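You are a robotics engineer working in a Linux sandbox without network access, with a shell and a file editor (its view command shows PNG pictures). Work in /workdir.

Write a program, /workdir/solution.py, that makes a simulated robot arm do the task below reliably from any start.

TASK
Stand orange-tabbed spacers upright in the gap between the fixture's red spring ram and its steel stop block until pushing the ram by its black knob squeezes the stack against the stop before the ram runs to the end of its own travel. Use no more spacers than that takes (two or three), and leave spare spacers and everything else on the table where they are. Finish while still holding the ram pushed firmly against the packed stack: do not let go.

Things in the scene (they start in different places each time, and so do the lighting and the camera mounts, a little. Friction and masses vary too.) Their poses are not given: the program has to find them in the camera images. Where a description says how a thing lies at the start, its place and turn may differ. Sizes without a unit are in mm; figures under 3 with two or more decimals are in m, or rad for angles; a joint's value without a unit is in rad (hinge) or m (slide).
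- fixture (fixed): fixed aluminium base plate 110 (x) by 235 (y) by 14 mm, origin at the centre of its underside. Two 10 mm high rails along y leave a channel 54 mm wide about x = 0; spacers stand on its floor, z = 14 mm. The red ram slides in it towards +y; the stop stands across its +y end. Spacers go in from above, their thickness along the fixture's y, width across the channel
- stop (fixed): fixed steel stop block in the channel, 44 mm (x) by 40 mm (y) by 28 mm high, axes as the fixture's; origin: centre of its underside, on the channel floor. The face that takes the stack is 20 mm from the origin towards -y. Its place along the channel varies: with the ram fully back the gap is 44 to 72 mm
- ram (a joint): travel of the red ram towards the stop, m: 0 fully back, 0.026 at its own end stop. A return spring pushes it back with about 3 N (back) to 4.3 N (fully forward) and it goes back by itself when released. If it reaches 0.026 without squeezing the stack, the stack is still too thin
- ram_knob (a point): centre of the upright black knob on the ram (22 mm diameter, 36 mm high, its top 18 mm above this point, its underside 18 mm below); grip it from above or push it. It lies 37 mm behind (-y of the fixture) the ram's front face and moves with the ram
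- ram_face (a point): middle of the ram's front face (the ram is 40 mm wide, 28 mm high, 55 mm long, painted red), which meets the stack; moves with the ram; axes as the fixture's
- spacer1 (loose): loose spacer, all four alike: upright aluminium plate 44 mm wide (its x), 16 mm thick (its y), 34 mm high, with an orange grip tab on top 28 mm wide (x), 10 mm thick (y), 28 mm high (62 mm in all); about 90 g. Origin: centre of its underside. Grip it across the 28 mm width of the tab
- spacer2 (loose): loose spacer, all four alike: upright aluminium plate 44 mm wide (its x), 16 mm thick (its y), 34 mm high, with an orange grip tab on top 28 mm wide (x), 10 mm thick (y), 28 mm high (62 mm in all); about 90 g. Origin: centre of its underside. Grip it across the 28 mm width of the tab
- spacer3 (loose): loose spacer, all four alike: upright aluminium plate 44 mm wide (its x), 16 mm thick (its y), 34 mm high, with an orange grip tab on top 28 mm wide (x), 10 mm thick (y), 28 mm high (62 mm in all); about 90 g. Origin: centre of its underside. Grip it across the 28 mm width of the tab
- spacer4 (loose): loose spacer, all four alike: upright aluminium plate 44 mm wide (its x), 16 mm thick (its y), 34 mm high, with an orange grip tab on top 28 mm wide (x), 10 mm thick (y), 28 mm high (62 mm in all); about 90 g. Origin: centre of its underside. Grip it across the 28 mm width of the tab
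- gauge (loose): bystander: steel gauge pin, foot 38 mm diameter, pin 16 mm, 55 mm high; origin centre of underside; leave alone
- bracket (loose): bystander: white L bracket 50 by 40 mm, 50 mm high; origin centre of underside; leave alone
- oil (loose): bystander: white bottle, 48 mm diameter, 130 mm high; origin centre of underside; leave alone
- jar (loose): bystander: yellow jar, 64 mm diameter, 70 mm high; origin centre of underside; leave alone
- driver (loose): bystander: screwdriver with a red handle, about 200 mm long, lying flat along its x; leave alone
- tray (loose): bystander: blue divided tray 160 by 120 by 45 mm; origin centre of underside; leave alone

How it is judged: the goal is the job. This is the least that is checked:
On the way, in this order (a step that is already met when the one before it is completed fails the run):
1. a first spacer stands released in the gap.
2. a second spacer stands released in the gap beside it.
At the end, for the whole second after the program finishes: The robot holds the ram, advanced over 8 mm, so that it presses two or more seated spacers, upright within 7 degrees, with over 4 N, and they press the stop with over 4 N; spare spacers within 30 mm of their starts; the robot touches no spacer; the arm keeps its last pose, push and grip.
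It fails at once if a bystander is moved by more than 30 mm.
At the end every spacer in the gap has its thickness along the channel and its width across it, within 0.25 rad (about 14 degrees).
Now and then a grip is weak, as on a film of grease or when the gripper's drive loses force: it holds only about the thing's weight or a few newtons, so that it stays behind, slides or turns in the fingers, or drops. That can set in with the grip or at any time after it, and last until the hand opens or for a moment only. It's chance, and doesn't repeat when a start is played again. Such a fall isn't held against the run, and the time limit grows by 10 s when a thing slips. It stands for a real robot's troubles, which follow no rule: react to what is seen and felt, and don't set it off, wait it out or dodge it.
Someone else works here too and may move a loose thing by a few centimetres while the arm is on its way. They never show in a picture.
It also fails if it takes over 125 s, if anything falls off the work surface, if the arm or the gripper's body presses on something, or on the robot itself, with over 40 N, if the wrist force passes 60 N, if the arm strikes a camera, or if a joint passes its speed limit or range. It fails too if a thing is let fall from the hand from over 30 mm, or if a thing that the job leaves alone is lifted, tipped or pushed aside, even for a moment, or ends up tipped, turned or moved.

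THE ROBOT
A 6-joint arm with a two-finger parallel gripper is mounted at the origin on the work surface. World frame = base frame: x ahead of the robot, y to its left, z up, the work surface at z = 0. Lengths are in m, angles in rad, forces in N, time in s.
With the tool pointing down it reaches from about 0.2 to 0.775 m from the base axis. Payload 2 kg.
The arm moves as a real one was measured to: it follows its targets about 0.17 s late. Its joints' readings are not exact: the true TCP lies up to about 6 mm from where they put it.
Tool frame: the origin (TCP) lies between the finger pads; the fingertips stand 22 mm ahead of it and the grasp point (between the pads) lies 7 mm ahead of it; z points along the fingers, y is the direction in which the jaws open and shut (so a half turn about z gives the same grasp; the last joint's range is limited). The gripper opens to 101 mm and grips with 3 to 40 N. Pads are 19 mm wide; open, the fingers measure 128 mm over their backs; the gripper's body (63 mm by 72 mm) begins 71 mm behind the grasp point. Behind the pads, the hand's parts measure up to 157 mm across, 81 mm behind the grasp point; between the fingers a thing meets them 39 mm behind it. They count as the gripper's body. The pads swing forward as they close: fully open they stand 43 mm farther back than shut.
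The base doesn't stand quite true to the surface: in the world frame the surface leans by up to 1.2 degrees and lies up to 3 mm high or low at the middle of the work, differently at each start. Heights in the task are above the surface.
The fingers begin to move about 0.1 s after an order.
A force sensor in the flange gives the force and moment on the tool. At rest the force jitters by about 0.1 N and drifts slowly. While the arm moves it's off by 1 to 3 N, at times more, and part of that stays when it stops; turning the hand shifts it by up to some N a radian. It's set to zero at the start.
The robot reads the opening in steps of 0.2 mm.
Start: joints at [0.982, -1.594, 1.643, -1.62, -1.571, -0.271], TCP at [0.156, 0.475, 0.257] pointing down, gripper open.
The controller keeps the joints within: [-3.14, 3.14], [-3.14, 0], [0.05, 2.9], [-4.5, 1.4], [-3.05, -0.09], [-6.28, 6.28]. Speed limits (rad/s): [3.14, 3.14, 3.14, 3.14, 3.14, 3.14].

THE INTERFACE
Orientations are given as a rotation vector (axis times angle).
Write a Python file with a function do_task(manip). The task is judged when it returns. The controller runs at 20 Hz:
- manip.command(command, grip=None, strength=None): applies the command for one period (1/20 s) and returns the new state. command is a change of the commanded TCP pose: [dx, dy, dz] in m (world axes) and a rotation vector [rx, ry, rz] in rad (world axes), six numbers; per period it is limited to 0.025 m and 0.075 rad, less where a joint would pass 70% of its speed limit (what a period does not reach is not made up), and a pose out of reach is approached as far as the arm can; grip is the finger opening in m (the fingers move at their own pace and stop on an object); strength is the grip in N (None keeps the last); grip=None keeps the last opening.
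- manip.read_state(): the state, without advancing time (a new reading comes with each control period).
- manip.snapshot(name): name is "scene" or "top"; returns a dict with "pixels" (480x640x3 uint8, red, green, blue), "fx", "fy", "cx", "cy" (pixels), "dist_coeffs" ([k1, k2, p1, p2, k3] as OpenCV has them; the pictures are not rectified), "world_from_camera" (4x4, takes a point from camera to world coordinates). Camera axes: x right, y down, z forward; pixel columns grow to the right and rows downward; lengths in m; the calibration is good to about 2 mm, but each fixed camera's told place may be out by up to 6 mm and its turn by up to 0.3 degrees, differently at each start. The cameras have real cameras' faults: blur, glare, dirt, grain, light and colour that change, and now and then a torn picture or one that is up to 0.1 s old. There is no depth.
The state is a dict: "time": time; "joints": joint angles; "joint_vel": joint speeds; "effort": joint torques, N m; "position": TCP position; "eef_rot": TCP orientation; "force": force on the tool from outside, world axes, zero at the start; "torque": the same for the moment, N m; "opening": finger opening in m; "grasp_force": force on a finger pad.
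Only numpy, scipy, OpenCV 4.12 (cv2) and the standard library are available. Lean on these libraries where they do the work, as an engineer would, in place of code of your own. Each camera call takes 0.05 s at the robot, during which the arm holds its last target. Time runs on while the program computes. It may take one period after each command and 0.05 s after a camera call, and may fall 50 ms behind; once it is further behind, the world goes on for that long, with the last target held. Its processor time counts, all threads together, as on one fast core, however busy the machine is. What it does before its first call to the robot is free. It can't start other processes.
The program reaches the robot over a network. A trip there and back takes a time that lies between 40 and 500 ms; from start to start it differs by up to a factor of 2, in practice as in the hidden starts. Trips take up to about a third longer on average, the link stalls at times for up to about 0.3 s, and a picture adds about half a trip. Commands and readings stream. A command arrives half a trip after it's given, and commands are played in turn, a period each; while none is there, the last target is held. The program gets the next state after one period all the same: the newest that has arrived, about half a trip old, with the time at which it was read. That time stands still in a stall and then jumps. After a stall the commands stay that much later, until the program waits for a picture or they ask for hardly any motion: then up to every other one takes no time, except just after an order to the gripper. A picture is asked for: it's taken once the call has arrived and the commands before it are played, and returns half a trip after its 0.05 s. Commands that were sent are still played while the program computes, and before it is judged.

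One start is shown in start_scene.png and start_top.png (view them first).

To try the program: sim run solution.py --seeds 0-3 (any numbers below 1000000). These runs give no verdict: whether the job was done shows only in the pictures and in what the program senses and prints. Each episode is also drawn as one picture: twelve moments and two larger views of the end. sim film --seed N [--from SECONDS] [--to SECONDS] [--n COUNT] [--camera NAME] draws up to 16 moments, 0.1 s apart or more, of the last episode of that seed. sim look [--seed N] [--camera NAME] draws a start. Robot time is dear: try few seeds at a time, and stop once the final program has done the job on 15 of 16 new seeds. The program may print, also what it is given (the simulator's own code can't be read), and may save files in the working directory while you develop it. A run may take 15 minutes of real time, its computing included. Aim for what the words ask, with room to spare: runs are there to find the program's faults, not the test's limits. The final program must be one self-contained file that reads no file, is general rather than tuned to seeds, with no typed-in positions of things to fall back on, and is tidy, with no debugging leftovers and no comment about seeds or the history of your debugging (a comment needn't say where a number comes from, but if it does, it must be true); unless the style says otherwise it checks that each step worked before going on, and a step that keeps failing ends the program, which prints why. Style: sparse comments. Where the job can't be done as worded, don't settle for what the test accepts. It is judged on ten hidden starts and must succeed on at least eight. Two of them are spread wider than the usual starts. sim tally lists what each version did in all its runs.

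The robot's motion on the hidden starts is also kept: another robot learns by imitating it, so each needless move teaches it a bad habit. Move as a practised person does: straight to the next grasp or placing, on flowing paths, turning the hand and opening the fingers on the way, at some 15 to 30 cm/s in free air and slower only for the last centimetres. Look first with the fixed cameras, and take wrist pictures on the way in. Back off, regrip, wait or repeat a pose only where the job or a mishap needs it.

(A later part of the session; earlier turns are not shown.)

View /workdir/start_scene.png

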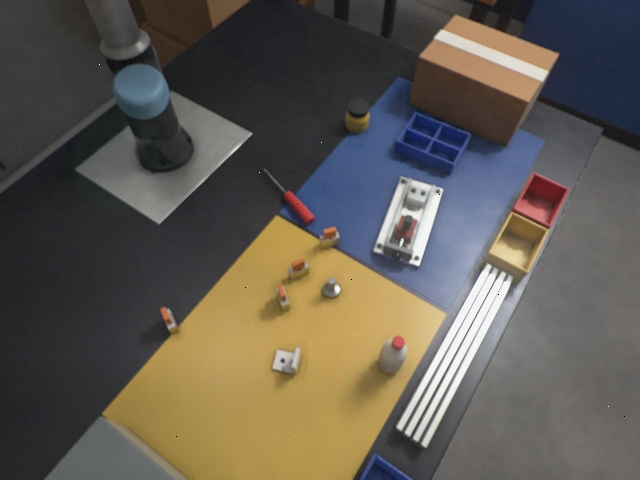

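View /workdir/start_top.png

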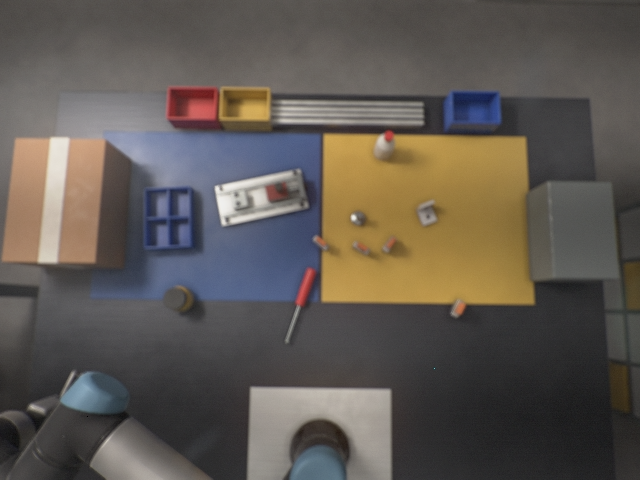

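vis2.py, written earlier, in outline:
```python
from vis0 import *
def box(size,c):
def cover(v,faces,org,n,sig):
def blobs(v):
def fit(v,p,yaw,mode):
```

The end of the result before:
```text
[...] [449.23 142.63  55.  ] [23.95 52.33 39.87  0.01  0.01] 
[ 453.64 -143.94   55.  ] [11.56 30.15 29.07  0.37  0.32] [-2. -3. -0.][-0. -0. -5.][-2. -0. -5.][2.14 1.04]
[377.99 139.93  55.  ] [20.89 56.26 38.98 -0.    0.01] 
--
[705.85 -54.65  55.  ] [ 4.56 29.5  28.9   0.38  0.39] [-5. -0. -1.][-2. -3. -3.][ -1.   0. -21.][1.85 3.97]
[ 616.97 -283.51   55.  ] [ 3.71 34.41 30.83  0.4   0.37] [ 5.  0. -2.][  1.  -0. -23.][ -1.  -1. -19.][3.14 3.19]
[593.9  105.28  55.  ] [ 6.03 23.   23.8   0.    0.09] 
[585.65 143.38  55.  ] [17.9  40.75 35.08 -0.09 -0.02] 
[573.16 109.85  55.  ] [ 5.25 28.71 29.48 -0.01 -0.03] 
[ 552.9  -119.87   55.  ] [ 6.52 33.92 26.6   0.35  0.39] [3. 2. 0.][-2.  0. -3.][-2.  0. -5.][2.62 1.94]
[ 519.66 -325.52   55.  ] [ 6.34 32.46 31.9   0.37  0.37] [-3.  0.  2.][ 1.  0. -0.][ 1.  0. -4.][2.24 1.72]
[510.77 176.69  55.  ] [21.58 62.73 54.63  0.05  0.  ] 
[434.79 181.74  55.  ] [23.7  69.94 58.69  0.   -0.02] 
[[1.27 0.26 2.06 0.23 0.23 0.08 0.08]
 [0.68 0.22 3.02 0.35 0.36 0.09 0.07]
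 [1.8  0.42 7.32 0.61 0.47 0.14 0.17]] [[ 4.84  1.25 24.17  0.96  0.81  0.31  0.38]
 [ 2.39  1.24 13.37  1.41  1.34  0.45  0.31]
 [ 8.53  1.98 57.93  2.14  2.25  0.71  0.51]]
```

```bash
cd /workdir; cat > v3.py <<'E'
from vis2 import *
VS=load();rows=[]
for n in (1,2,3,4,10,8):
    vs=VS[n];(A,sa,ha),(B,sb,hb)=blobs(vs[0]),blobs(vs[1]);r=[[],[]]
    for j in [j for j in np.argsort(-sb) if hb[j]>.22][:4]:
        for c in (0,1):
            v=vs[c];X=B[j] if c else A[np.linalg.norm(A-B[j],axis=1).argmin()]
            u=np.rint(v.project(X-[0,0,.015])).astype(int);s=np.s_[u[1]-17:u[1]+17,u[0]-17:u[0]+17]
            r[0].append(v.rgb[s][...,::-1]);r[1].append(np.dstack([v.orange[s]*2+50]*3))
    rows.append(np.vstack([np.hstack(q) for q in r]))
a=np.hstack([np.vstack(rows[:3]),np.vstack(rows[3:])])
cv2.imwrite('a.png',cv2.resize(np.clip(a,0,255).astype(np.uint8),None,fx=3.6,fy=3.6,interpolation=cv2.INTER_CUBIC))
E
python3 v3.py
```

View /workdir/a.png

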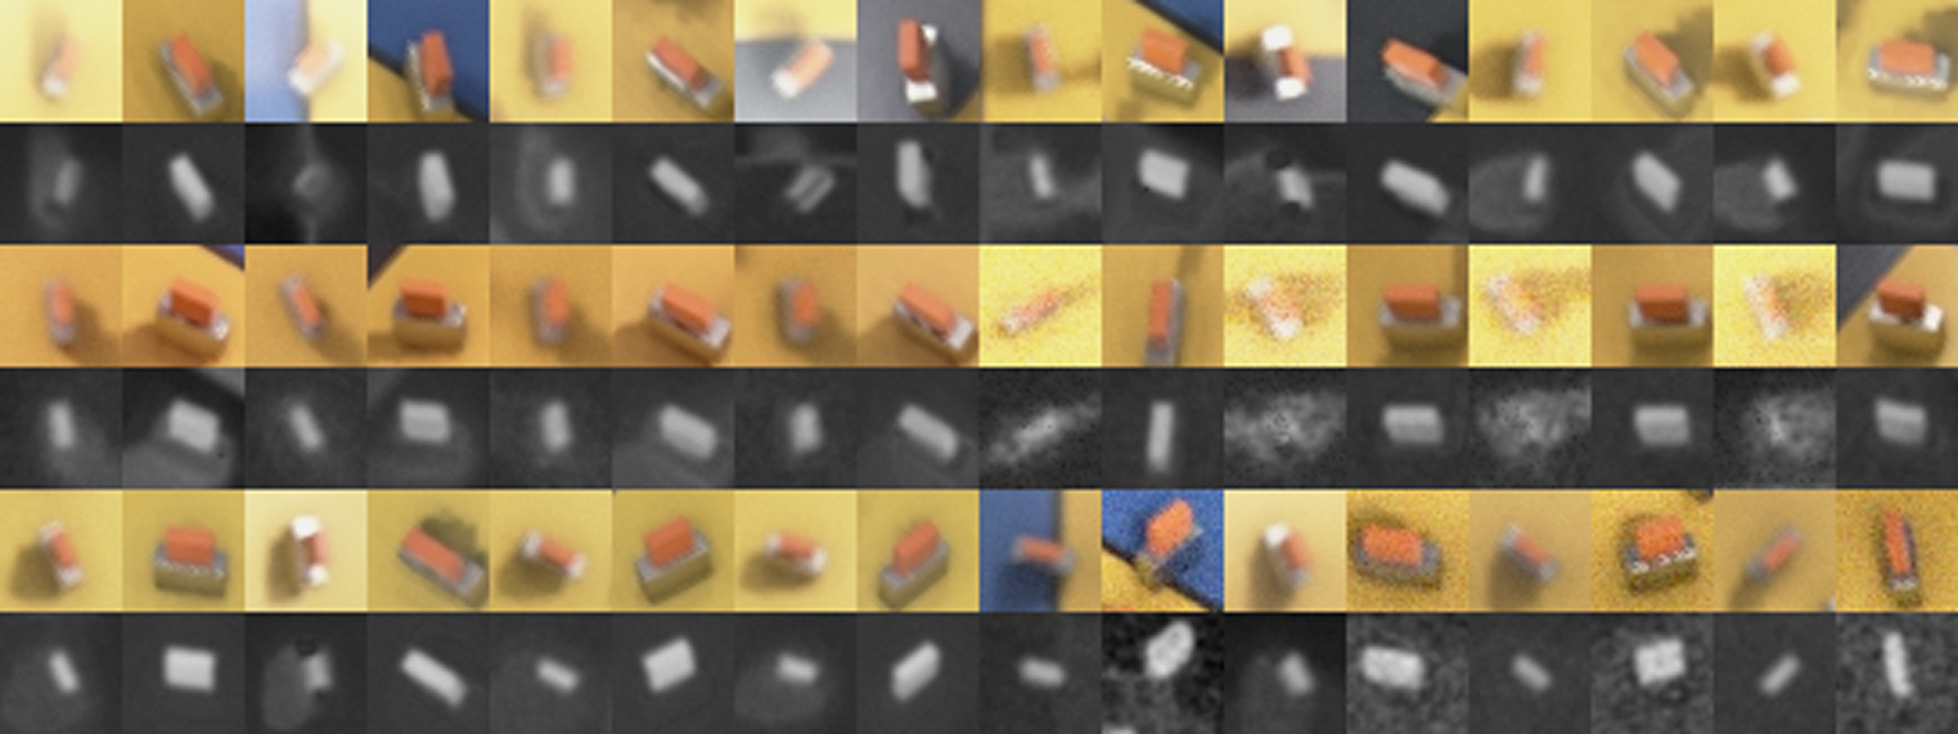

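```bash
cd /workdir; cat > p1.py <<'E'
"""Pack spacers into a fixture's gap and squeeze them with its spring ram.

Both fixed cameras, the table plane, the arm's position error and the things'
places are estimated together in one Kalman filter, fed by pictures and touch.
"""
from collections import namedtuple

import cv2
import numpy as np
from scipy.optimize import approx_fprime, least_squares
from scipy.spatial.transform import Rotation

cv2.setNumThreads(1)

PERIOD = 0.05
UP = np.array([0.0, 0.0, 1.0])

# Fixture, in its own frame.
FLOOR = 0.014
CORNER_SCREWS = np.array([[-0.0434, -0.1015, 0.017], [0.0434, -0.1015, 0.017],
                          [0.0434, 0.1015, 0.017], [-0.0434, 0.1015, 0.017]])
STOP_SCREWS = np.array([[-0.0118, 0.0255, 0.044], [0.0118, 0.0255, 0.044]])  # y from the stop's face
RAM_FACE = -0.0173
RAM_TRAVEL = 0.026
KNOB = np.array([0.0, RAM_FACE - 0.037, 0.060])

# Spacer, in its own frame.
THICKNESS = 0.016
TAB_WIDTH = 0.028
TAB_CENTRE = np.array([0.0, 0.0, 0.048])

# Blue cap on the wrist, on the tool axis.
CAP_HEIGHT = 0.385
CAP_RADIUS = 0.038


class Failure(Exception):
    pass


def rot_z(angle):
    c, s = np.cos(angle), np.sin(angle)
    return np.array([[c, -s, 0.0], [s, c, 0.0], [0.0, 0.0, 1.0]])


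def small_rotation(v):
    return np.array([[1.0, -v[2], v[1]], [v[2], 1.0, -v[0]], [-v[1], v[0], 1.0]])


def half_turn(angle):
    """The equivalent angle within a quarter turn of zero."""
    return (angle + np.pi / 2) % np.pi - np.pi / 2


def box(size, centre):
    """The six faces of a box, each counter-clockwise seen from outside."""
    faces = np.zeros((3, 2, 4, 3))
    for axis in range(3):
        for side, sign in enumerate((-1, 1)):
            faces[axis, side, :, axis] = sign
            faces[axis, side, :, (axis + 1) % 3] = [-1, 1, 1, -1]
            faces[axis, side, :, (axis + 2) % 3] = [-sign, -sign, sign, sign]
    return faces.reshape(6, 4, 3) * size / 2 + centre


class Pose(namedtuple("Pose", "origin axes")):
    def at(self, points):
        return np.asarray(points) @ self.axes.T + self.origin

    def local(self, points):
        return (points - self.origin) @ self.axes


TAB = box((0.028, 0.010, 0.028), TAB_CENTRE)
PLATE = box((0.044, 0.016, 0.034), (0, 0, 0.017))
RAM = box((0.040, 0.055, 0.028), (0, RAM_FACE - 0.0275, 0.028))
KNOB_BOX = box((0.020, 0.020, 0.036), KNOB)


# ---------------------------------------------------------------- estimation

class Estimate:
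    """Extended Kalman filter over calibration errors and the things' places."""

    MIDDLE = np.array([0.55, 0.0])

    def __init__(self):
        self.x, self.cov, self.slots = np.zeros(0), np.zeros((0, 0)), {}
        for camera in ("top", "scene"):
            self.reset(camera, np.zeros(7), [0.0025] * 3 + [0.003] * 3 + [0.002])
        self.reset("table", np.zeros(3), [0.002, 0.011, 0.011])
        self.reset("arm", np.zeros(9), [0.0025] * 3 + [0.004] * 6)
        self.reset("cap", np.zeros(3), [0.0013, 0.0013, 0.003])

    def __getitem__(self, name):
        return self.x[self.slots[name]]

    def reset(self, name, value, sigma):
        n, k = len(self.x), len(value)
        if name not in self.slots:
            self.slots[name] = slice(n, n + k)
            self.x, self.cov = np.pad(self.x, (0, k)), np.pad(self.cov, (0, k))
        slot = self.slots[name]
        self.x[slot] = value
        self.cov[slot, :] = self.cov[:, slot] = 0
        self.cov[slot, slot] = np.diag(np.square(sigma) * np.ones(k))

    def _linearise(self, function):
        def evaluate(x):
            self.x = x
            return np.atleast_1d(function())

        x = self.x
        jacobian = np.atleast_2d(approx_fprime(x, evaluate, 1e-6))
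        return evaluate(x), jacobian

    def derive(self, name, function, sigma):
        """Define a part of the state as a function of the rest, plus noise."""
        self.reset(name, function(), 0.0)
        slot = self.slots[name]
        step = np.eye(len(self.x))
        step[slot] = self._linearise(function)[1]
        self.cov = step @ self.cov @ step.T
        self.loosen(name, sigma)

    def loosen(self, name, sigma):
        slot = self.slots[name]
        self.cov[slot, slot] += np.diag(np.square(sigma) * np.ones(len(self[name])))

    def observe(self, function, measured, sigma, gate=4.0):
        """Take in a measurement, unless it is over `gate` deviations off."""
        predicted, jacobian = self._linearise(function)
        miss = measured - predicted
        weight = np.linalg.inv(jacobian @ self.cov @ jacobian.T + sigma ** 2 * np.eye(len(miss)))
        if miss @ weight @ miss > gate ** 2:
            return False
        gain = self.cov @ jacobian.T @ weight
        self.x = self.x + gain @ miss
        self.cov = self.cov - gain @ jacobian @ self.cov
        self.cov = (self.cov + self.cov.T) / 2
        return True

    def deviation(self, function):
        jacobian = self._linearise(function)[1]
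        return np.sqrt(np.diag(jacobian @ self.cov @ jacobian.T))

    def on_table(self, x, y, yaw=0.0, height=0.0):
        level, slope_x, slope_y = self["table"]
        tilt = small_rotation([slope_y, -slope_x, 0.0])
        z = level + slope_x * (x - self.MIDDLE[0]) + slope_y * (y - self.MIDDLE[1])
        return Pose(np.array([x, y, z]) + height * tilt[:, 2], tilt @ rot_z(yaw))

    def fixture(self):
        return self.on_table(*self["fixture"][:3])

    def gap(self):
        return self["fixture"][3] - RAM_FACE

    def arm_error(self, position):
        """True minus reported TCP position."""
        arm = self["arm"]
        return arm[:3] + arm[3:].reshape(3, 2) @ (position[:2] - self.MIDDLE)


# -------------------------------------------------------------------- vision

Sighting = namedtuple("Sighting", "pixel yaw misfit strength")


class View:
    """One picture with its camera model, corrected by the current estimate."""

    def __init__(self, name, shot, estimate):
        self.name, self.estimate = name, estimate
        self.focal = np.array([shot["fx"], shot["fy"]])
        self.centre = np.array([shot["cx"], shot["cy"]])
        self.distortion = np.asarray(shot["dist_coeffs"], float)
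        told = np.asarray(shot["world_from_camera"], float)
        self.told = Pose(told[:3, 3], told[:3, :3])

        pixels = np.ascontiguousarray(shot["pixels"])
        median = cv2.medianBlur(pixels, 3)
        self.rgb = np.where(cv2.absdiff(pixels, median) > 70, median, pixels).astype(np.float32)
        # A channel that is zero for grey and for the yellow mat, lit or shaded.
        r, g, b = cv2.split(cv2.resize(self.rgb, None, fx=0.25, fy=0.25, interpolation=cv2.INTER_AREA))
        mat = (b < 0.7 * g) & (r > 0.9 * g) & (r < 1.6 * g) & (g > 50)
        k = float(np.median((r - g)[mat] / (g - b)[mat])) if mat.any() else 0.35
        self.orange = cv2.transform(self.rgb, np.array([[1, -1 - k, k]]))

    def pose(self):
        error = self.estimate[self.name]
        return Pose(self.told.origin + error[3:6], self.told.axes @ small_rotation(error[:3]))

    def project(self, points):
        p = self.pose().local(points)
        x, y = p[..., 0] / p[..., 2], p[..., 1] / p[..., 2]
        k1, k2, p1, p2, k3 = self.distortion
        r2 = x * x + y * y
        radial = 1 + r2 * (k1 + r2 * (k2 + r2 * k3)) + 2 * (p1 * y + p2 * x)
        uv = np.stack([x * radial + p2 * r2, y * radial + p1 * r2], -1)
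        return uv * self.focal * (1 + self.estimate[self.name][6]) + self.centre

    def ray(self, pixel):
        uv = (pixel - self.centre) / (self.focal * (1 + self.estimate[self.name][6]))
        uv = cv2.undistortPoints(uv.reshape(1, 1, 2), np.eye(3), self.distortion).ravel()
        return self.pose().axes @ np.append(uv, 1.0)

    def locate(self, pixel, height):
        """Where a pixel's ray is `height` above the table."""
        table, origin, ray = self.estimate.on_table(0.0, 0.0), self.pose().origin, self.ray(pixel)
        return origin + ray * (height - table.local(origin)[2]) / (ray @ table.axes[:, 2])

    def dark_spots(self):
        """The smaller curvature of the brightness: high on screw heads, low on edges."""
        g = cv2.GaussianBlur(np.log(self.rgb.sum(2) / 3 + 10), (0, 0), 1.5)
        xx, yy, xy = (cv2.Sobel(g, -1, *order) / 4 for order in ((2, 0), (0, 2), (1, 1)))
        return np.sqrt(np.maximum((xx + yy) / 2 - np.hypot((xx - yy) / 2, xy), 0))

    def blobs(self):
        """Pixels of small red or orange patches, strongest first, and which are orange."""
        response = cv2.GaussianBlur(self.orange, (0, 0), 1.8) - cv2.GaussianBlur(self.orange, (0, 0), 7)
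        v, u = np.nonzero((response == cv2.dilate(response, np.ones((9, 9)))) & (response > 9))
        order = np.argsort(-response[v, u])
        v, u = v[order], u[order]
        r, g, b = cv2.blur(self.rgb, (3, 3))[v, u].T
        return np.column_stack([u, v]).astype(float), g - b > 0.17 * (r - b)


def sample(image, pixels):
    flat = pixels.reshape(len(pixels), -1, 2).astype(np.float32)
    values = cv2.remap(image, flat, None, cv2.INTER_LINEAR)
    return values.reshape(pixels.shape[:-1] + image.shape[2:])


def grid(reach, step):
    line = np.arange(-reach, reach + step / 2, step)
    return np.stack(np.meshgrid(line, line), -1).reshape(-1, 2)


def peak(image, pixel, reach):
    u, v = np.rint(pixel).astype(int) - reach
    du, dv = cv2.minMaxLoc(image[v:v + 2 * reach + 1, u:u + 2 * reach + 1])[3]
    u, v = u + du, v + dv
    patch = image[v - 1:v + 2, u - 1:u + 2] ** 2
    offsets = [(a - c) / 2 / min(a - 2 * b + c, -1e-12) for a, b, c in (patch.sum(0), patch.sum(1))]
    return np.array([u, v]) + np.clip(offsets, -1, 1)


def in_workspace(point):
    return 0.15 < point[0] < 0.80 and abs(point[1]) < 0.56


def screws(stop_face):
    return np.vstack([CORNER_SCREWS, STOP_SCREWS + [0, stop_face, 0]])


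def search_fixture(view, spots):
    """Rough (x, y, yaw, stop face): a red patch with the screw pattern around it."""
    spots = cv2.dilate(spots, np.ones((2, 2)))
    redness = cv2.blur(view.orange, (15, 15))
    yaws = np.arange(-np.pi, np.pi, 0.03)
    turns = np.array([rot_z(yaw).T for yaw in yaws])
    ram = np.array([0, RAM_FACE - 0.0275, 0])
    pattern = (CORNER_SCREWS - ram) @ turns
    offsets = np.pad(grid(0.024, 0.003), ((0, 0), (0, 1)))
    best, found = 0.0, None
    for pixel in view.blobs()[0]:
        patch = view.locate(pixel, 0.042) * [1, 1, 0]
        if not in_workspace(patch):
            continue
        shifts = view.project(patch + offsets) - view.project(patch)
        hits = sample(spots, view.project(patch + pattern) + shifts[:, None, None])
        red = sample(redness, view.project(patch + offsets + 0.042 * UP))
        score = (hits.mean(2) + hits.min(2)) * np.minimum(red, 25)[:, None]
        i, j = np.unravel_index(score.argmax(), score.shape)
        if score[i, j] > best:
            best, found = score[i, j], Pose(patch + offsets[i] - ram @ turns[j], turns[j].T)
    if found is None:
        return None
    faces = RAM_FACE + np.arange(0.036, 0.082, 0.001)
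    hits = sample(spots, view.project(found.at([screws(face)[4:] for face in faces]))).sum(1)
    return [*found.origin[:2], np.arctan2(found.axes[1, 0], found.axes[0, 0]), faces[hits.argmax()]]


def measure_fixture(estimate, views):
    """Put the fixture into the estimate; true if the screws agree in both views."""
    spots = [view.dark_spots() for view in views]
    rough = search_fixture(views[0], spots[0])
    if rough is None:
        return False
    estimate.reset("fixture", rough, [0.02, 0.02, 0.05, 0.005])

    def screw_points():
        return estimate.fixture().at(screws(estimate["fixture"][3]))

    for view, image, reach in zip(views, spots, (2, 10)):
        # The block behind the ram hides the far rear screw from the slanted camera.
        side = estimate.fixture().local(view.pose().origin)[0]
        visible = [i for i in range(6) if view.name == "top" or i != int(side < 0)]
        expected = view.project(screw_points()[visible])
        trials = expected + grid(reach, 1)[:, None]
        trial = trials[sample(image, trials).sum(1).argmax()]
        found = np.array([peak(image, pixel, 2) for pixel in trial])
        miss = found - expected
        miss = np.linalg.norm(miss - np.median(miss, 0), axis=1)
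        taken = [visible[k] for k in np.argsort(miss) if estimate.observe(
            lambda: view.project(screw_points()[visible[k]]), found[k], 0.25, 3.5)]
        if len(taken) < 4 or max(taken) < 4:
            return False
    return 0.040 < estimate.gap() < 0.076


def coverage(corners, size):
    """Each face's share of each pixel of a window, later faces hiding earlier ones."""
    fine = 4
    a, b = corners[:, 2] - corners[:, 0], corners[:, 3] - corners[:, 1]
    facing = np.flatnonzero(a[:, 0] * b[:, 1] < a[:, 1] * b[:, 0])
    labels = np.zeros((size * fine, size * fine), np.uint8)
    fixed = np.rint(((corners + 0.5) * fine - 0.5) * 16).astype(np.int32)
    for k in facing:
        cv2.fillConvexPoly(labels, fixed[k], int(k) + 1, cv2.LINE_8, 4)
    shares = np.zeros((size, size, len(corners)), np.float32)
    for k in facing:
        shares[..., k] = cv2.resize(cv2.compare(labels, int(k) + 1, cv2.CMP_EQ), (size, size),
                                    interpolation=cv2.INTER_AREA) / 255
    return shares


def fit_tab(view, pose, pixel, yaws=(0.0,), behind=(), before=(), finger=None):
    """Match a drawing of a spacer's tab to the orange channel.

    The tab is shifted in the picture from `pixel` and turned about the vertical from
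    the best of `yaws`. `behind` and `before` are fixed boxes; `finger` moves with the tab.
    """
    size = 32
    corner = np.rint(pixel).astype(int) - size // 2
    window = cv2.getRectSubPix(view.orange, (size, size), tuple(corner + (size - 1) / 2)).ravel()
    centre = pose.at(TAB_CENTRE)
    anchor = view.project(centre)
    behind = [view.project(faces) - corner for faces in behind]
    before = [view.project(faces) - corner for faces in before]
    finger = [] if finger is None else [view.project(finger) - anchor]
    order = [TAB, PLATE] if pose.local(view.pose().origin)[2] < 0.034 else [PLATE, TAB]
    body = pose.at(np.vstack(order)) - centre
    tab = len(behind) + (order[1] is TAB)

    def match(p):
        own = [view.project(body @ rot_z(p[2]).T + centre) - anchor] + finger
        shares = coverage(np.vstack(behind + [faces + p[:2] - corner for faces in own] + before), size)
        shares = shares.reshape(size, size, -1, 6)
        boxes = np.delete(shares.sum(3), [len(behind) + (order[1] is PLATE)], 2)
        layers = np.dstack([0.12 * shares[:, :, tab], boxes, np.ones((size, size), np.float32)])
        layers = cv2.GaussianBlur(layers, (0, 0), np.clip(p[3], 0.5, 2.2)).reshape(size * size, -1)
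        levels = np.linalg.solve(layers.T @ layers + 0.15 * np.eye(layers.shape[1]), layers.T @ window)
        return layers @ levels - window, levels[6 + len(behind)], shares[:, :, tab].sum()

    p = min((np.array([*pixel, yaw, 1.2]) for yaw in yaws), key=lambda q: match(q)[0].std())
    steps = np.array([0.3, 0.3, 0.05, 0.1])
    # Gauss-Newton with wide differences, as the drawing changes in small jumps.
    for _ in range(8):
        jacobian = np.column_stack([match(p + d)[0] - match(p - d)[0] for d in np.diag(steps)]) / 2
        step = np.linalg.lstsq(jacobian, -match(p)[0], rcond=1e-4)[0]
        p = p + np.clip(step, -5, 5) * steps
        p[3] = np.clip(p[3], 0.6, 2.1)
        if np.abs(step[:3]).max() < 0.15:
            break
    residual, strength, area = match(p)
    residual = cv2.GaussianBlur(residual.reshape(size, size), (0, 0), 1.0)
    misfit = np.linalg.norm(residual[4:-4, 4:-4]) / max(strength * np.sqrt(area), 1e-3)
    return Sighting(p[:2], p[2], misfit, strength)


def find_cap(view, centre):
    """Pixel of the wrist cap's centre, or None."""
    pixel = view.project(centre)
    radius = np.linalg.norm(view.project(centre + [CAP_RADIUS, 0, 0]) - pixel)
    angles = np.linspace(0, 2 * np.pi, 60, endpoint=False)
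    spokes = np.column_stack([np.cos(angles), np.sin(angles)])
    image = cv2.GaussianBlur(view.rgb, (0, 0), 0.8)

    def edge(points):
        contrast = sample(image, points - spokes) - sample(image, points + spokes)
        return np.linalg.norm(contrast, axis=-1)

    trials = pixel + grid(11, 1)
    pixel = trials[np.sqrt(edge(trials[:, None] + radius * spokes)).sum(1).argmax()]
    radii = radius + np.arange(-3, 3, 0.2)
    rim = pixel + radii[edge(pixel + radii[:, None, None] * spokes).argmax(0), None] * spokes
    fit = least_squares(lambda c: np.linalg.norm(rim - c[:2], axis=1) - c[2], [*pixel, radius],
                        loss="cauchy", f_scale=0.5)
    find_cap.dbg = (fit.x[2] / radius, np.median(np.abs(fit.fun)), rim)
    return fit.x[:2] if np.median(np.abs(fit.fun)) < 0.6 else None
E
cat > t1.py <<'E'
from p1 import *
import pickle,glob,time
np.set_printoptions(precision=2,suppress=True,linewidth=170)
Y=np.arange(0,np.pi,np.pi/8)
for f in sorted(glob.glob('data/st_*')):
    o=pickle.load(open(f,'rb'))
    for k in (0,2):
        t=time.process_time();e=Estimate();vs=[View(c,p,e) for c,p,_ in o[k:k+2]];t1=time.process_time()
        print(measure_fixture(e,vs),e['fixture']*1e3,round(e.gap()*1e3,1),'%.2f %.2f'%(t1-t,time.process_time()-t1))
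    t=time.process_time()
    for v in vs:
        px,og=v.blobs()
        for u in px[og]:
            X=v.locate(u,.05)
            if in_workspace(X):
                s=fit_tab(v,e.on_table(*X[:2]),u,Y);print('   ',v.name,v.locate(s.pixel,.048)[:2]*1e3,'%.1f mis %.2f str %.0f'%(np.degrees(half_turn(s.yaw)),s.misfit,s.strength))
    print(time.process_time()-t)
out,log=pickle.load(open(glob.glob('data/ex1*')[0],'rb'))
e=Estimate();vs=[View(c,p,e) for c,p,_ in out[:2]];measure_fixture(e,vs)
for c,p,s in out[4::2]:
    v=View(c,p,e);C=s['position']+[0,0,CAP_HEIGHT];u=find_cap(v,C);print(u,v.project(C),find_cap.dbg[:2])
E
OMP_NUM_THREADS=1 python3 t1.py
```

```text
True [ 607.39  103.19 -135.52   50.32] 67.6 0.01 0.20
True [ 607.45  103.19 -135.4    50.29] 67.6 0.01 0.17
    top [ 571.5  -288.76] 60.7 mis 0.10 str 53
    top [ 492.68 -129.42] -23.7 mis 0.06 str 71
    top [ 556.74 -222.41] 41.8 mis 0.12 str 50
    top [ 403.45 -136.92] 51.4 mis 0.07 str 51
    scene [ 403.69 -135.05] 50.2 mis 0.06 str 50
    scene [ 570.29 -286.78] 60.2 mis 0.06 str 47
    scene [ 555.89 -220.8 ] 42.9 mis 0.06 str 48
    scene [ 492.41 -128.17] -26.1 mis 0.10 str 38
0.27167593099999987
True [489.79   7.36  29.28  30.48] 47.8 0.01 0.21
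True [489.46   7.82  30.39  30.72] 48.0 0.01 0.25
    top [ 525.98 -343.15] 2.8 mis 0.27 str 54
    top [ 344.45 -326.58] -36.5 mis 0.30 str 50
    top [ 641.98 -219.98] -6.4 mis 0.32 str 45
    top [690.65   1.58] -11.5 mis 0.33 str 45
    top [722.64 535.22] 55.2 mis 0.72 str 61
    top [548.57 -18.14] 78.3 mis 0.50 str 36
    top [419.76 -14.95] -53.1 mis 0.78 str 31
    top [548.29 -80.73] 83.6 mis 0.63 str 19
    top [586.98  -2.32] -3.0 mis 0.65 str 31
    scene [ 641.24 -224.47] -22.4 mis 0.07 str 51
    scene [686.42  -1.61] -44.6 mis 0.05 str 57
    scene [ 524.66 -344.11] -1.2 mis 0.09 str 43
    scene [ 341.51 -323.98] -42.5 mis 0.12 str 45
0.707387902
True [ 642.91  198.16 -144.9    47.19] 64.5 0.01 0.21
True [ 643.04  198.11 -143.62   47.22] 64.5 0.01 0.19
    top [ 579.89 -364.83] 7.4 mis 0.07 str 55
    top [ 660.76 -276.96] 10.7 mis 0.11 str 63
    top [596.78 -62.65] 11.6 mis 0.21 str 77
    top [426.68 -92.26] 29.9 mis 0.11 str 76
    scene [601.14 -63.82] 7.4 mis 0.27 str 63
    scene [433.71 -93.94] 24.7 mis 0.19 str 55
    scene [ 663.97 -276.17] 9.9 mis 0.19 str 60
    scene [ 584.02 -363.16] 5.3 mis 0.15 str 51
    scene [ 583.98 -363.22] 5.0 mis 0.19 str 45
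0.40762085800000003
True [ 500.64  123.92 -224.28   29.51] 46.8 0.01 0.21
True [ 500.57  123.88 -224.42   29.53] 46.8 0.01 0.21
    top [ 621.67 -105.34] 74.6 mis 0.21 str 64
    top [540.47 -98.63] 24.6 mis 0.19 str 62
    top [ 443.42 -151.02] 62.2 mis 0.15 str 60
    top [ 533.45 -427.74] -13.7 mis 0.32 str 47
    top [467.86 533.86] 75.8 mis 0.59 str 42
    top [733.27 536.99] 49.8 mis 0.74 str 39
    scene [540.23 -98.96] 26.0 mis 0.07 str 66
    scene [ 537.39 -429.39] 3.0 mis 0.07 str 52
    scene [ 444.65 -150.41] 65.4 mis 0.09 str 60
    scene [ 621.76 -107.03] 75.2 mis 0.08 str 54
    scene [479.93 516.84] 54.6 mis 0.55 str 31
    scene [731.35 509.71] -0.8 mis 0.51 str 29
0.5852177239999996
True [ 688.1    76.32 -205.92   39.84] 57.1 0.01 0.23
True [ 688.12   76.16 -205.47   39.77] 57.1 0.01 0.22
    top [ 642.35 -275.5 ] 31.1 mis 0.34 str 56
    top [ 362.38 -414.45] 38.0 mis 0.31 str 47
    top [ 569.23 -170.33] -7.1 mis 0.31 str 54
    top [490.32 -39.21] 17.8 mis 0.30 str 56
    top [471.89 531.95] 77.5 mis 0.57 str 55
    top [731.76 532.39] 52.9 mis 0.74 str 50
    top [759.83 567.06] 52.8 mis 0.96 str 43
    top [ 574.53 -253.19] -78.0 mis 0.46 str 21
    top [594.81 -10.19] -65.4 mis 0.60 str 21
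    scene [491.01 -39.84] 10.3 mis 0.14 str 61
    scene [ 365.15 -413.34] 13.8 mis 0.05 str 64
    scene [ 365.23 -413.38] 13.8 mis 0.08 str 62
    scene [ 570.89 -171.05] -7.6 mis 0.11 str 51
    scene [ 644.65 -277.21] 30.1 mis 0.09 str 53
    scene [731.25 509.43] -8.2 mis 0.52 str 35
    scene [480.2  514.71] 75.7 mis 0.58 str 40
0.8605995690000006
True [ 471.93  265.12 -147.51   31.47] 48.8 0.01 0.24
True [ 471.93  265.23 -147.43   31.4 ] 48.7 0.01 0.24
    top [706.99 -50.73] 63.7 mis 0.14 str 50
    top [ 513.32 -133.18] -42.7 mis 0.14 str 57
    top [ 543.37 -413.44] -85.7 mis 0.17 str 48
    top [ 543.34 -413.41] -86.3 mis 0.15 str 48
    top [ 551.8  -270.07] 87.0 mis 0.15 str 41
    scene [ 551.99 -267.49] 88.0 mis 0.08 str 40
    scene [ 512.71 -132.99] -44.3 mis 0.07 str 54
    scene [ 542.24 -409.3 ] -83.8 mis 0.06 str 41
    scene [ 542.31 -409.23] -83.4 mis 0.07 str 41
    scene [705.06 -51.83] 69.9 mis 0.20 str 37
0.46447419099999987
True [ 628.07  209.04 -104.35   37.28] 54.6 0.01 0.16
True [ 628.1   209.1  -104.05   37.21] 54.5 0.01 0.18
    top [490.31 -25.89] 48.2 mis 0.13 str 90
    top [ 502.57 -117.55] -38.0 mis 0.10 str 89
    top [633.29 -97.9 ] 26.9 mis 0.15 str 70
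    top [ 671.64 -190.54] -64.6 mis 0.11 str 57
    scene [ 504.27 -117.97] -38.0 mis 0.17 str 43
    scene [ 673.85 -190.31] -63.7 mis 0.11 str 59
    scene [634.77 -97.7 ] 23.5 mis 0.12 str 55
    scene [490.28 -25.52] 39.7 mis 0.14 str 55
    scene [748.09 536.5 ] -42.7 mis 5.90 str 3
0.3951051090000002
True [ 544.12  228.88 -208.06   36.5 ] 53.8 0.01 0.18
True [ 544.09  228.54 -208.31   36.6 ] 53.9 0.01 0.18
    top [ 705.35 -111.06] -26.9 mis 0.09 str 68
    top [ 487.09 -265.91] -6.6 mis 0.12 str 59
    top [ 443.49 -206.4 ] -19.1 mis 0.08 str 60
    top [ 495.76 -169.23] -8.6 mis 0.11 str 63
    scene [ 706.82 -112.62] -29.5 mis 0.08 str 57
    scene [ 495.32 -171.18] -12.4 mis 0.11 str 44
    scene [ 444.13 -208.95] -19.2 mis 0.10 str 52
    scene [ 487.65 -268.16] -8.5 mis 0.14 str 51
0.3517888730000003
True [474.55 247.93 186.5   41.76] 59.1 0.01 0.18
True [474.77 247.28 187.33  41.79] 59.1 0.01 0.19
    top [511.61  17.93] 80.2 mis 0.18 str 76
    top [ 459.67 -182.69] -40.1 mis 0.16 str 79
    top [ 598.4  -328.86] 26.4 mis 0.18 str 46
    top [523.32 -62.28] 52.0 mis 0.19 str 50
    top [ 445.53 -173.2 ] -36.5 mis 0.36 str 59
    scene [511.7   19.01] 77.0 mis 0.10 str 89
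    scene [524.83 -61.64] 50.9 mis 0.12 str 60
    scene [ 600.33 -326.98] 25.7 mis 0.12 str 60
    scene [ 463.32 -183.27] -42.9 mis 0.14 str 90
    scene [ 600.34 -327.03] 25.8 mis 0.10 str 60
    scene [762.68 -21.65] -28.8 mis 157290.20 str -3
    scene [797.1  -21.85] -22.4 mis 128356.22 str -2
    scene [729.9  521.35] -3.0 mis 0.56 str 33
    scene [691.41 -77.76] -62.6 mis 0.47 str 42
    scene [469.25 524.15] -76.2 mis 0.74 str 39
    scene [ 579.06 -181.12] -1.2 mis 0.60 str 25
    scene [624.59  -9.14] -2.4 mis 1.79 str 5
    scene [ 573.23 -180.61] 5.5 mis 0.36 str 30
    scene [694.48 -82.12] -63.6 mis 0.63 str 36
    scene [707.53 -98.09] -50.1 mis 0.65 str 22
    scene [553.13 484.84] 75.6 mis 226171.08 str -2
    scene [626.51 -10.71] 12.9 mis 1.07 str 8
    scene [441.32 590.51] 89.7 mis 0.93 str 28
1.193377138999999
True [595.33 136.05 231.19  37.68] 55.0 0.01 0.19
True [595.4  135.9  231.36  37.73] 55.0 0.01 0.20
    top [ 558.94 -178.96] 62.8 mis 0.10 str 58
    top [ 622.92 -241.28] -51.5 mis 0.11 str 65
    top [559.17 -37.82] -33.9 mis 0.09 str 50
    top [ 436.65 -212.91] -30.7 mis 0.20 str 36
    top [458.02 537.61] -86.5 mis 0.67 str 51
    top [716.4  521.37] 70.6 mis 1.75 str 19
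    top [489.41 508.52] 6.4 mis 290132.29 str -9
    scene [ 621.79 -240.87] -50.5 mis 0.07 str 45
    scene [ 558.48 -179.31] 66.9 mis 0.18 str 34
    scene [558.23 -37.77] -34.1 mis 0.16 str 36
    scene [ 437.33 -212.93] -32.9 mis 0.15 str 27
0.5637793049999988
True [549.95 186.87 143.2   51.86] 69.2 0.01 0.89
True [549.8  186.63 139.09  52.06] 69.4 0.01 0.91
    top [ 642.34 -301.43] -60.6 mis 0.28 str 71
    top [417.98 -78.9 ] 29.3 mis 0.54 str 63
    top [ 571.3  -114.29] -42.7 mis 0.35 str 39
    top [404.07   2.85] 8.0 mis 0.80 str 48
    top [527.13   1.96] -9.0 mis 0.80 str 40
    top [688.04   0.96] 7.6 mis 0.88 str 42
    top [ 469.29 -204.33] 84.3 mis 0.48 str 57
    top [404.37 362.58] 2.0 mis 0.63 str 33
    top [728.58   1.96] -3.9 mis 0.74 str 41
    top [624.52   1.68] -9.2 mis 0.86 str 39
    top [670.3    1.06] 6.5 mis 0.80 str 46
    top [592.5    2.52] -3.0 mis 0.92 str 35
    top [ 479.77 -289.49] 82.5 mis 0.40 str 55
    top [462.41 542.77] 83.7 mis 0.89 str 42
    top [ 480.87 -283.02] -81.3 mis 0.59 str 52
    top [420.43   2.  ] 3.4 mis 0.76 str 47
    top [788.84   2.35] -4.7 mis 1.50 str 24
    top [470.86 525.79] -32.5 mis 0.59 str 40
    top [484.37   3.42] -8.0 mis 0.80 str 37
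    top [ 370.62 -369.16] -87.8 mis 0.91 str 13
    top [733.08   2.06] 7.7 mis 0.70 str 42
    top [481.05   3.97] 9.0 mis 0.76 str 40
    top [ 369.06 -466.73] 89.9 mis 0.59 str 18
    top [418.89 -86.87] -86.1 mis 0.58 str 57
    top [ 478.28 -266.53] -77.4 mis 0.58 str 48
    top [371.87 -15.02] -87.1 mis 0.97 str 30
    top [475.92 525.97] -0.4 mis 0.83 str 24
    top [ 448.3  -528.73] 18.2 mis 0.54 str 21
    top [ 371.53 -257.91] 80.1 mis 0.47 str 29
    top [ 707.63 -544.39] -10.5 mis 11.43 str 1
    top [ 658.51 -527.98] -15.8 mis 0.57 str 27
    top [ 469.78 -213.43] -69.0 mis 0.54 str 58
    top [ 371.4  -410.75] -86.5 mis 0.90 str 12
    top [ 637.4  -521.06] 4.4 mis 0.64 str 21
    top [ 373.14 -128.52] -85.3 mis 1.43 str 17
    top [ 764.78 -540.53] 2.0 mis 1.55 str 8
    top [ 607.25 -235.81] -44.0 mis 0.61 str 22
    top [ 768.44 -282.49] -48.7 mis 0.68 str 28
    top [ 377.93 -528.44] -61.1 mis 1.18 str 10
    top [ 510.52 -527.85] 8.3 mis 0.75 str 16
    top [ 767.05 -527.9 ] 12.7 mis 1.57 str 8
    top [379.69 370.43] -50.6 mis 0.92 str 14
    top [380.52 371.23] -45.8 mis 0.84 str 24
    top [571.82 261.58] 87.3 mis 1.03 str 30
    top [514.94 511.79] 88.4 mis 209206.76 str -9
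    top [580.81 533.15] -53.4 mis 1.08 str 18
    top [ 373.42 -214.27] -88.6 mis 0.79 str 18
    top [ 374.25 -143.83] 89.4 mis 1.15 str 18
    top [ 370.56 -507.38] 89.7 mis 1.17 str 12
    top [ 374.36 -162.02] 80.1 mis 0.62 str 25
    top [ 372.7  -298.79] -89.2 mis 0.87 str 16
    scene [ 644.84 -298.57] -60.9 mis 0.09 str 41
    scene [ 478.14 -278.49] 33.2 mis 0.07 str 44
    scene [ 467.27 -195.53] 33.3 mis 0.06 str 46
    scene [415.8  -70.46] 20.6 mis 0.10 str 43
    scene [571.78 131.51] 87.3 mis 0.34 str 36
3.5759217339999996
True [501.31 141.59 145.67  37.  ] 54.3 0.01 0.23
True [501.22 141.62 146.4   36.95] 54.2 0.01 0.22
    top [ 616.98 -224.03] 58.0 mis 0.14 str 65
    top [ 515.57 -304.15] 45.2 mis 0.14 str 55
    top [556.45 -55.78] -64.1 mis 0.07 str 67
    top [ 410.84 -389.24] -7.2 mis 0.18 str 46
    scene [ 518.15 -302.88] 42.7 mis 0.22 str 58
    scene [ 619.63 -223.97] 56.2 mis 0.20 str 53
    scene [ 409.   -386.99] -7.7 mis 0.34 str 49
    scene [556.71 -54.99] -63.4 mis 0.28 str 51
    scene [ 408.91 -386.96] -7.2 mis 0.17 str 53
    scene [486.88 510.9 ] 42.6 mis 0.52 str 64
    scene [737.9  504.12] 4.8 mis 0.49 str 55
    scene [ 459.67 -377.11] 33.6 mis 0.30 str 31
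    scene [ 514.83 -216.66] 43.6 mis 0.30 str 22
    scene [542.91 504.43] 3.6 mis 0.86 str 39
    scene [612.22 502.13] -3.4 mis 0.93 str 37
    scene [ 657.88 -215.11] 49.4 mis 0.28 str 25
    scene [ 554.49 -295.97] 40.5 mis 0.31 str 24
    scene [440.72 -13.55] 14.0 mis 180805.06 str -16
    scene [ 459.71 -554.39] 7.8 mis 0.27 str 29
    scene [ 674.24 -329.82] 71.3 mis 0.31 str 26
    scene [600.84 -54.2 ] 52.1 mis 0.49 str 28
1.211251806
True [ 508.93  140.64 -117.09   52.78] 70.1 0.01 0.18
True [ 508.91  140.68 -116.78   52.79] 70.1 0.01 0.22
    top [ 586.62 -343.62] -7.4 mis 0.15 str 43
    top [ 575.68 -113.03] -73.9 mis 0.13 str 46
    top [ 464.61 -287.05] -63.9 mis 0.16 str 48
    top [ 501.05 -232.88] -68.3 mis 0.17 str 49
    scene [ 501.03 -230.06] -65.7 mis 0.09 str 44
    scene [ 465.04 -284.78] -64.2 mis 0.10 str 44
    scene [ 586.08 -341.66] -8.6 mis 0.10 str 37
    scene [ 574.36 -111.56] -74.9 mis 0.12 str 39
0.39775796600000035
True [ 610.71   52.73 -167.89   29.84] 47.1 0.01 0.18
True [ 610.71   52.74 -167.96   29.78] 47.1 0.01 0.16
    top [ 671.2  -138.38] 26.7 mis 0.08 str 70
    top [ 646.85 -206.58] 8.1 mis 0.05 str 69
    top [ 519.88 -210.35] 5.4 mis 0.05 str 63
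    top [ 456.27 -139.94] 47.7 mis 0.06 str 53
    scene [ 671.88 -139.29] 24.4 mis 0.08 str 45
    scene [ 647.73 -208.1 ] 6.6 mis 0.08 str 43
    scene [ 520.15 -211.35] 4.3 mis 0.10 str 40
    scene [ 456.85 -139.69] 49.7 mis 0.16 str 37
0.2527193099999998
True [589.9  173.9  -54.59  43.91] 61.2 0.01 0.25
True [589.54 173.65 -55.62  43.88] 61.2 0.01 0.27
    top [ 619.03 -282.21] 30.4 mis 0.16 str 54
    top [ 517.68 -324.46] -5.7 mis 0.19 str 51
    top [703.38 -55.58] 17.6 mis 0.18 str 53
    top [ 555.83 -118.77] 47.2 mis 0.16 str 50
    top [769.23   0.13] 16.3 mis 1.04 str 9
    scene [ 518.95 -324.19] -9.3 mis 0.11 str 37
    scene [ 618.64 -282.48] 34.2 mis 0.08 str 40
    scene [ 555.72 -119.01] 45.2 mis 0.11 str 39
    scene [704.34 -55.49] 16.3 mis 0.10 str 41
0.3736763360000026
[220.52 180.55] [215.9  175.29] (np.float64(1.0006091319041557), np.float64(0.5103630813379638))
[363.15 246.98] [365.09 243.88] (np.float64(0.9713852490752973), np.float64(0.19213928880491693))
[363.16 246.99] [365.1  243.88] (np.float64(0.9718750023179664), np.float64(0.2090284381378229))
[494.88 310.43] [502.53 310.  ] (np.float64(0.9642034602250406), np.float64(0.39906703130585264))
```

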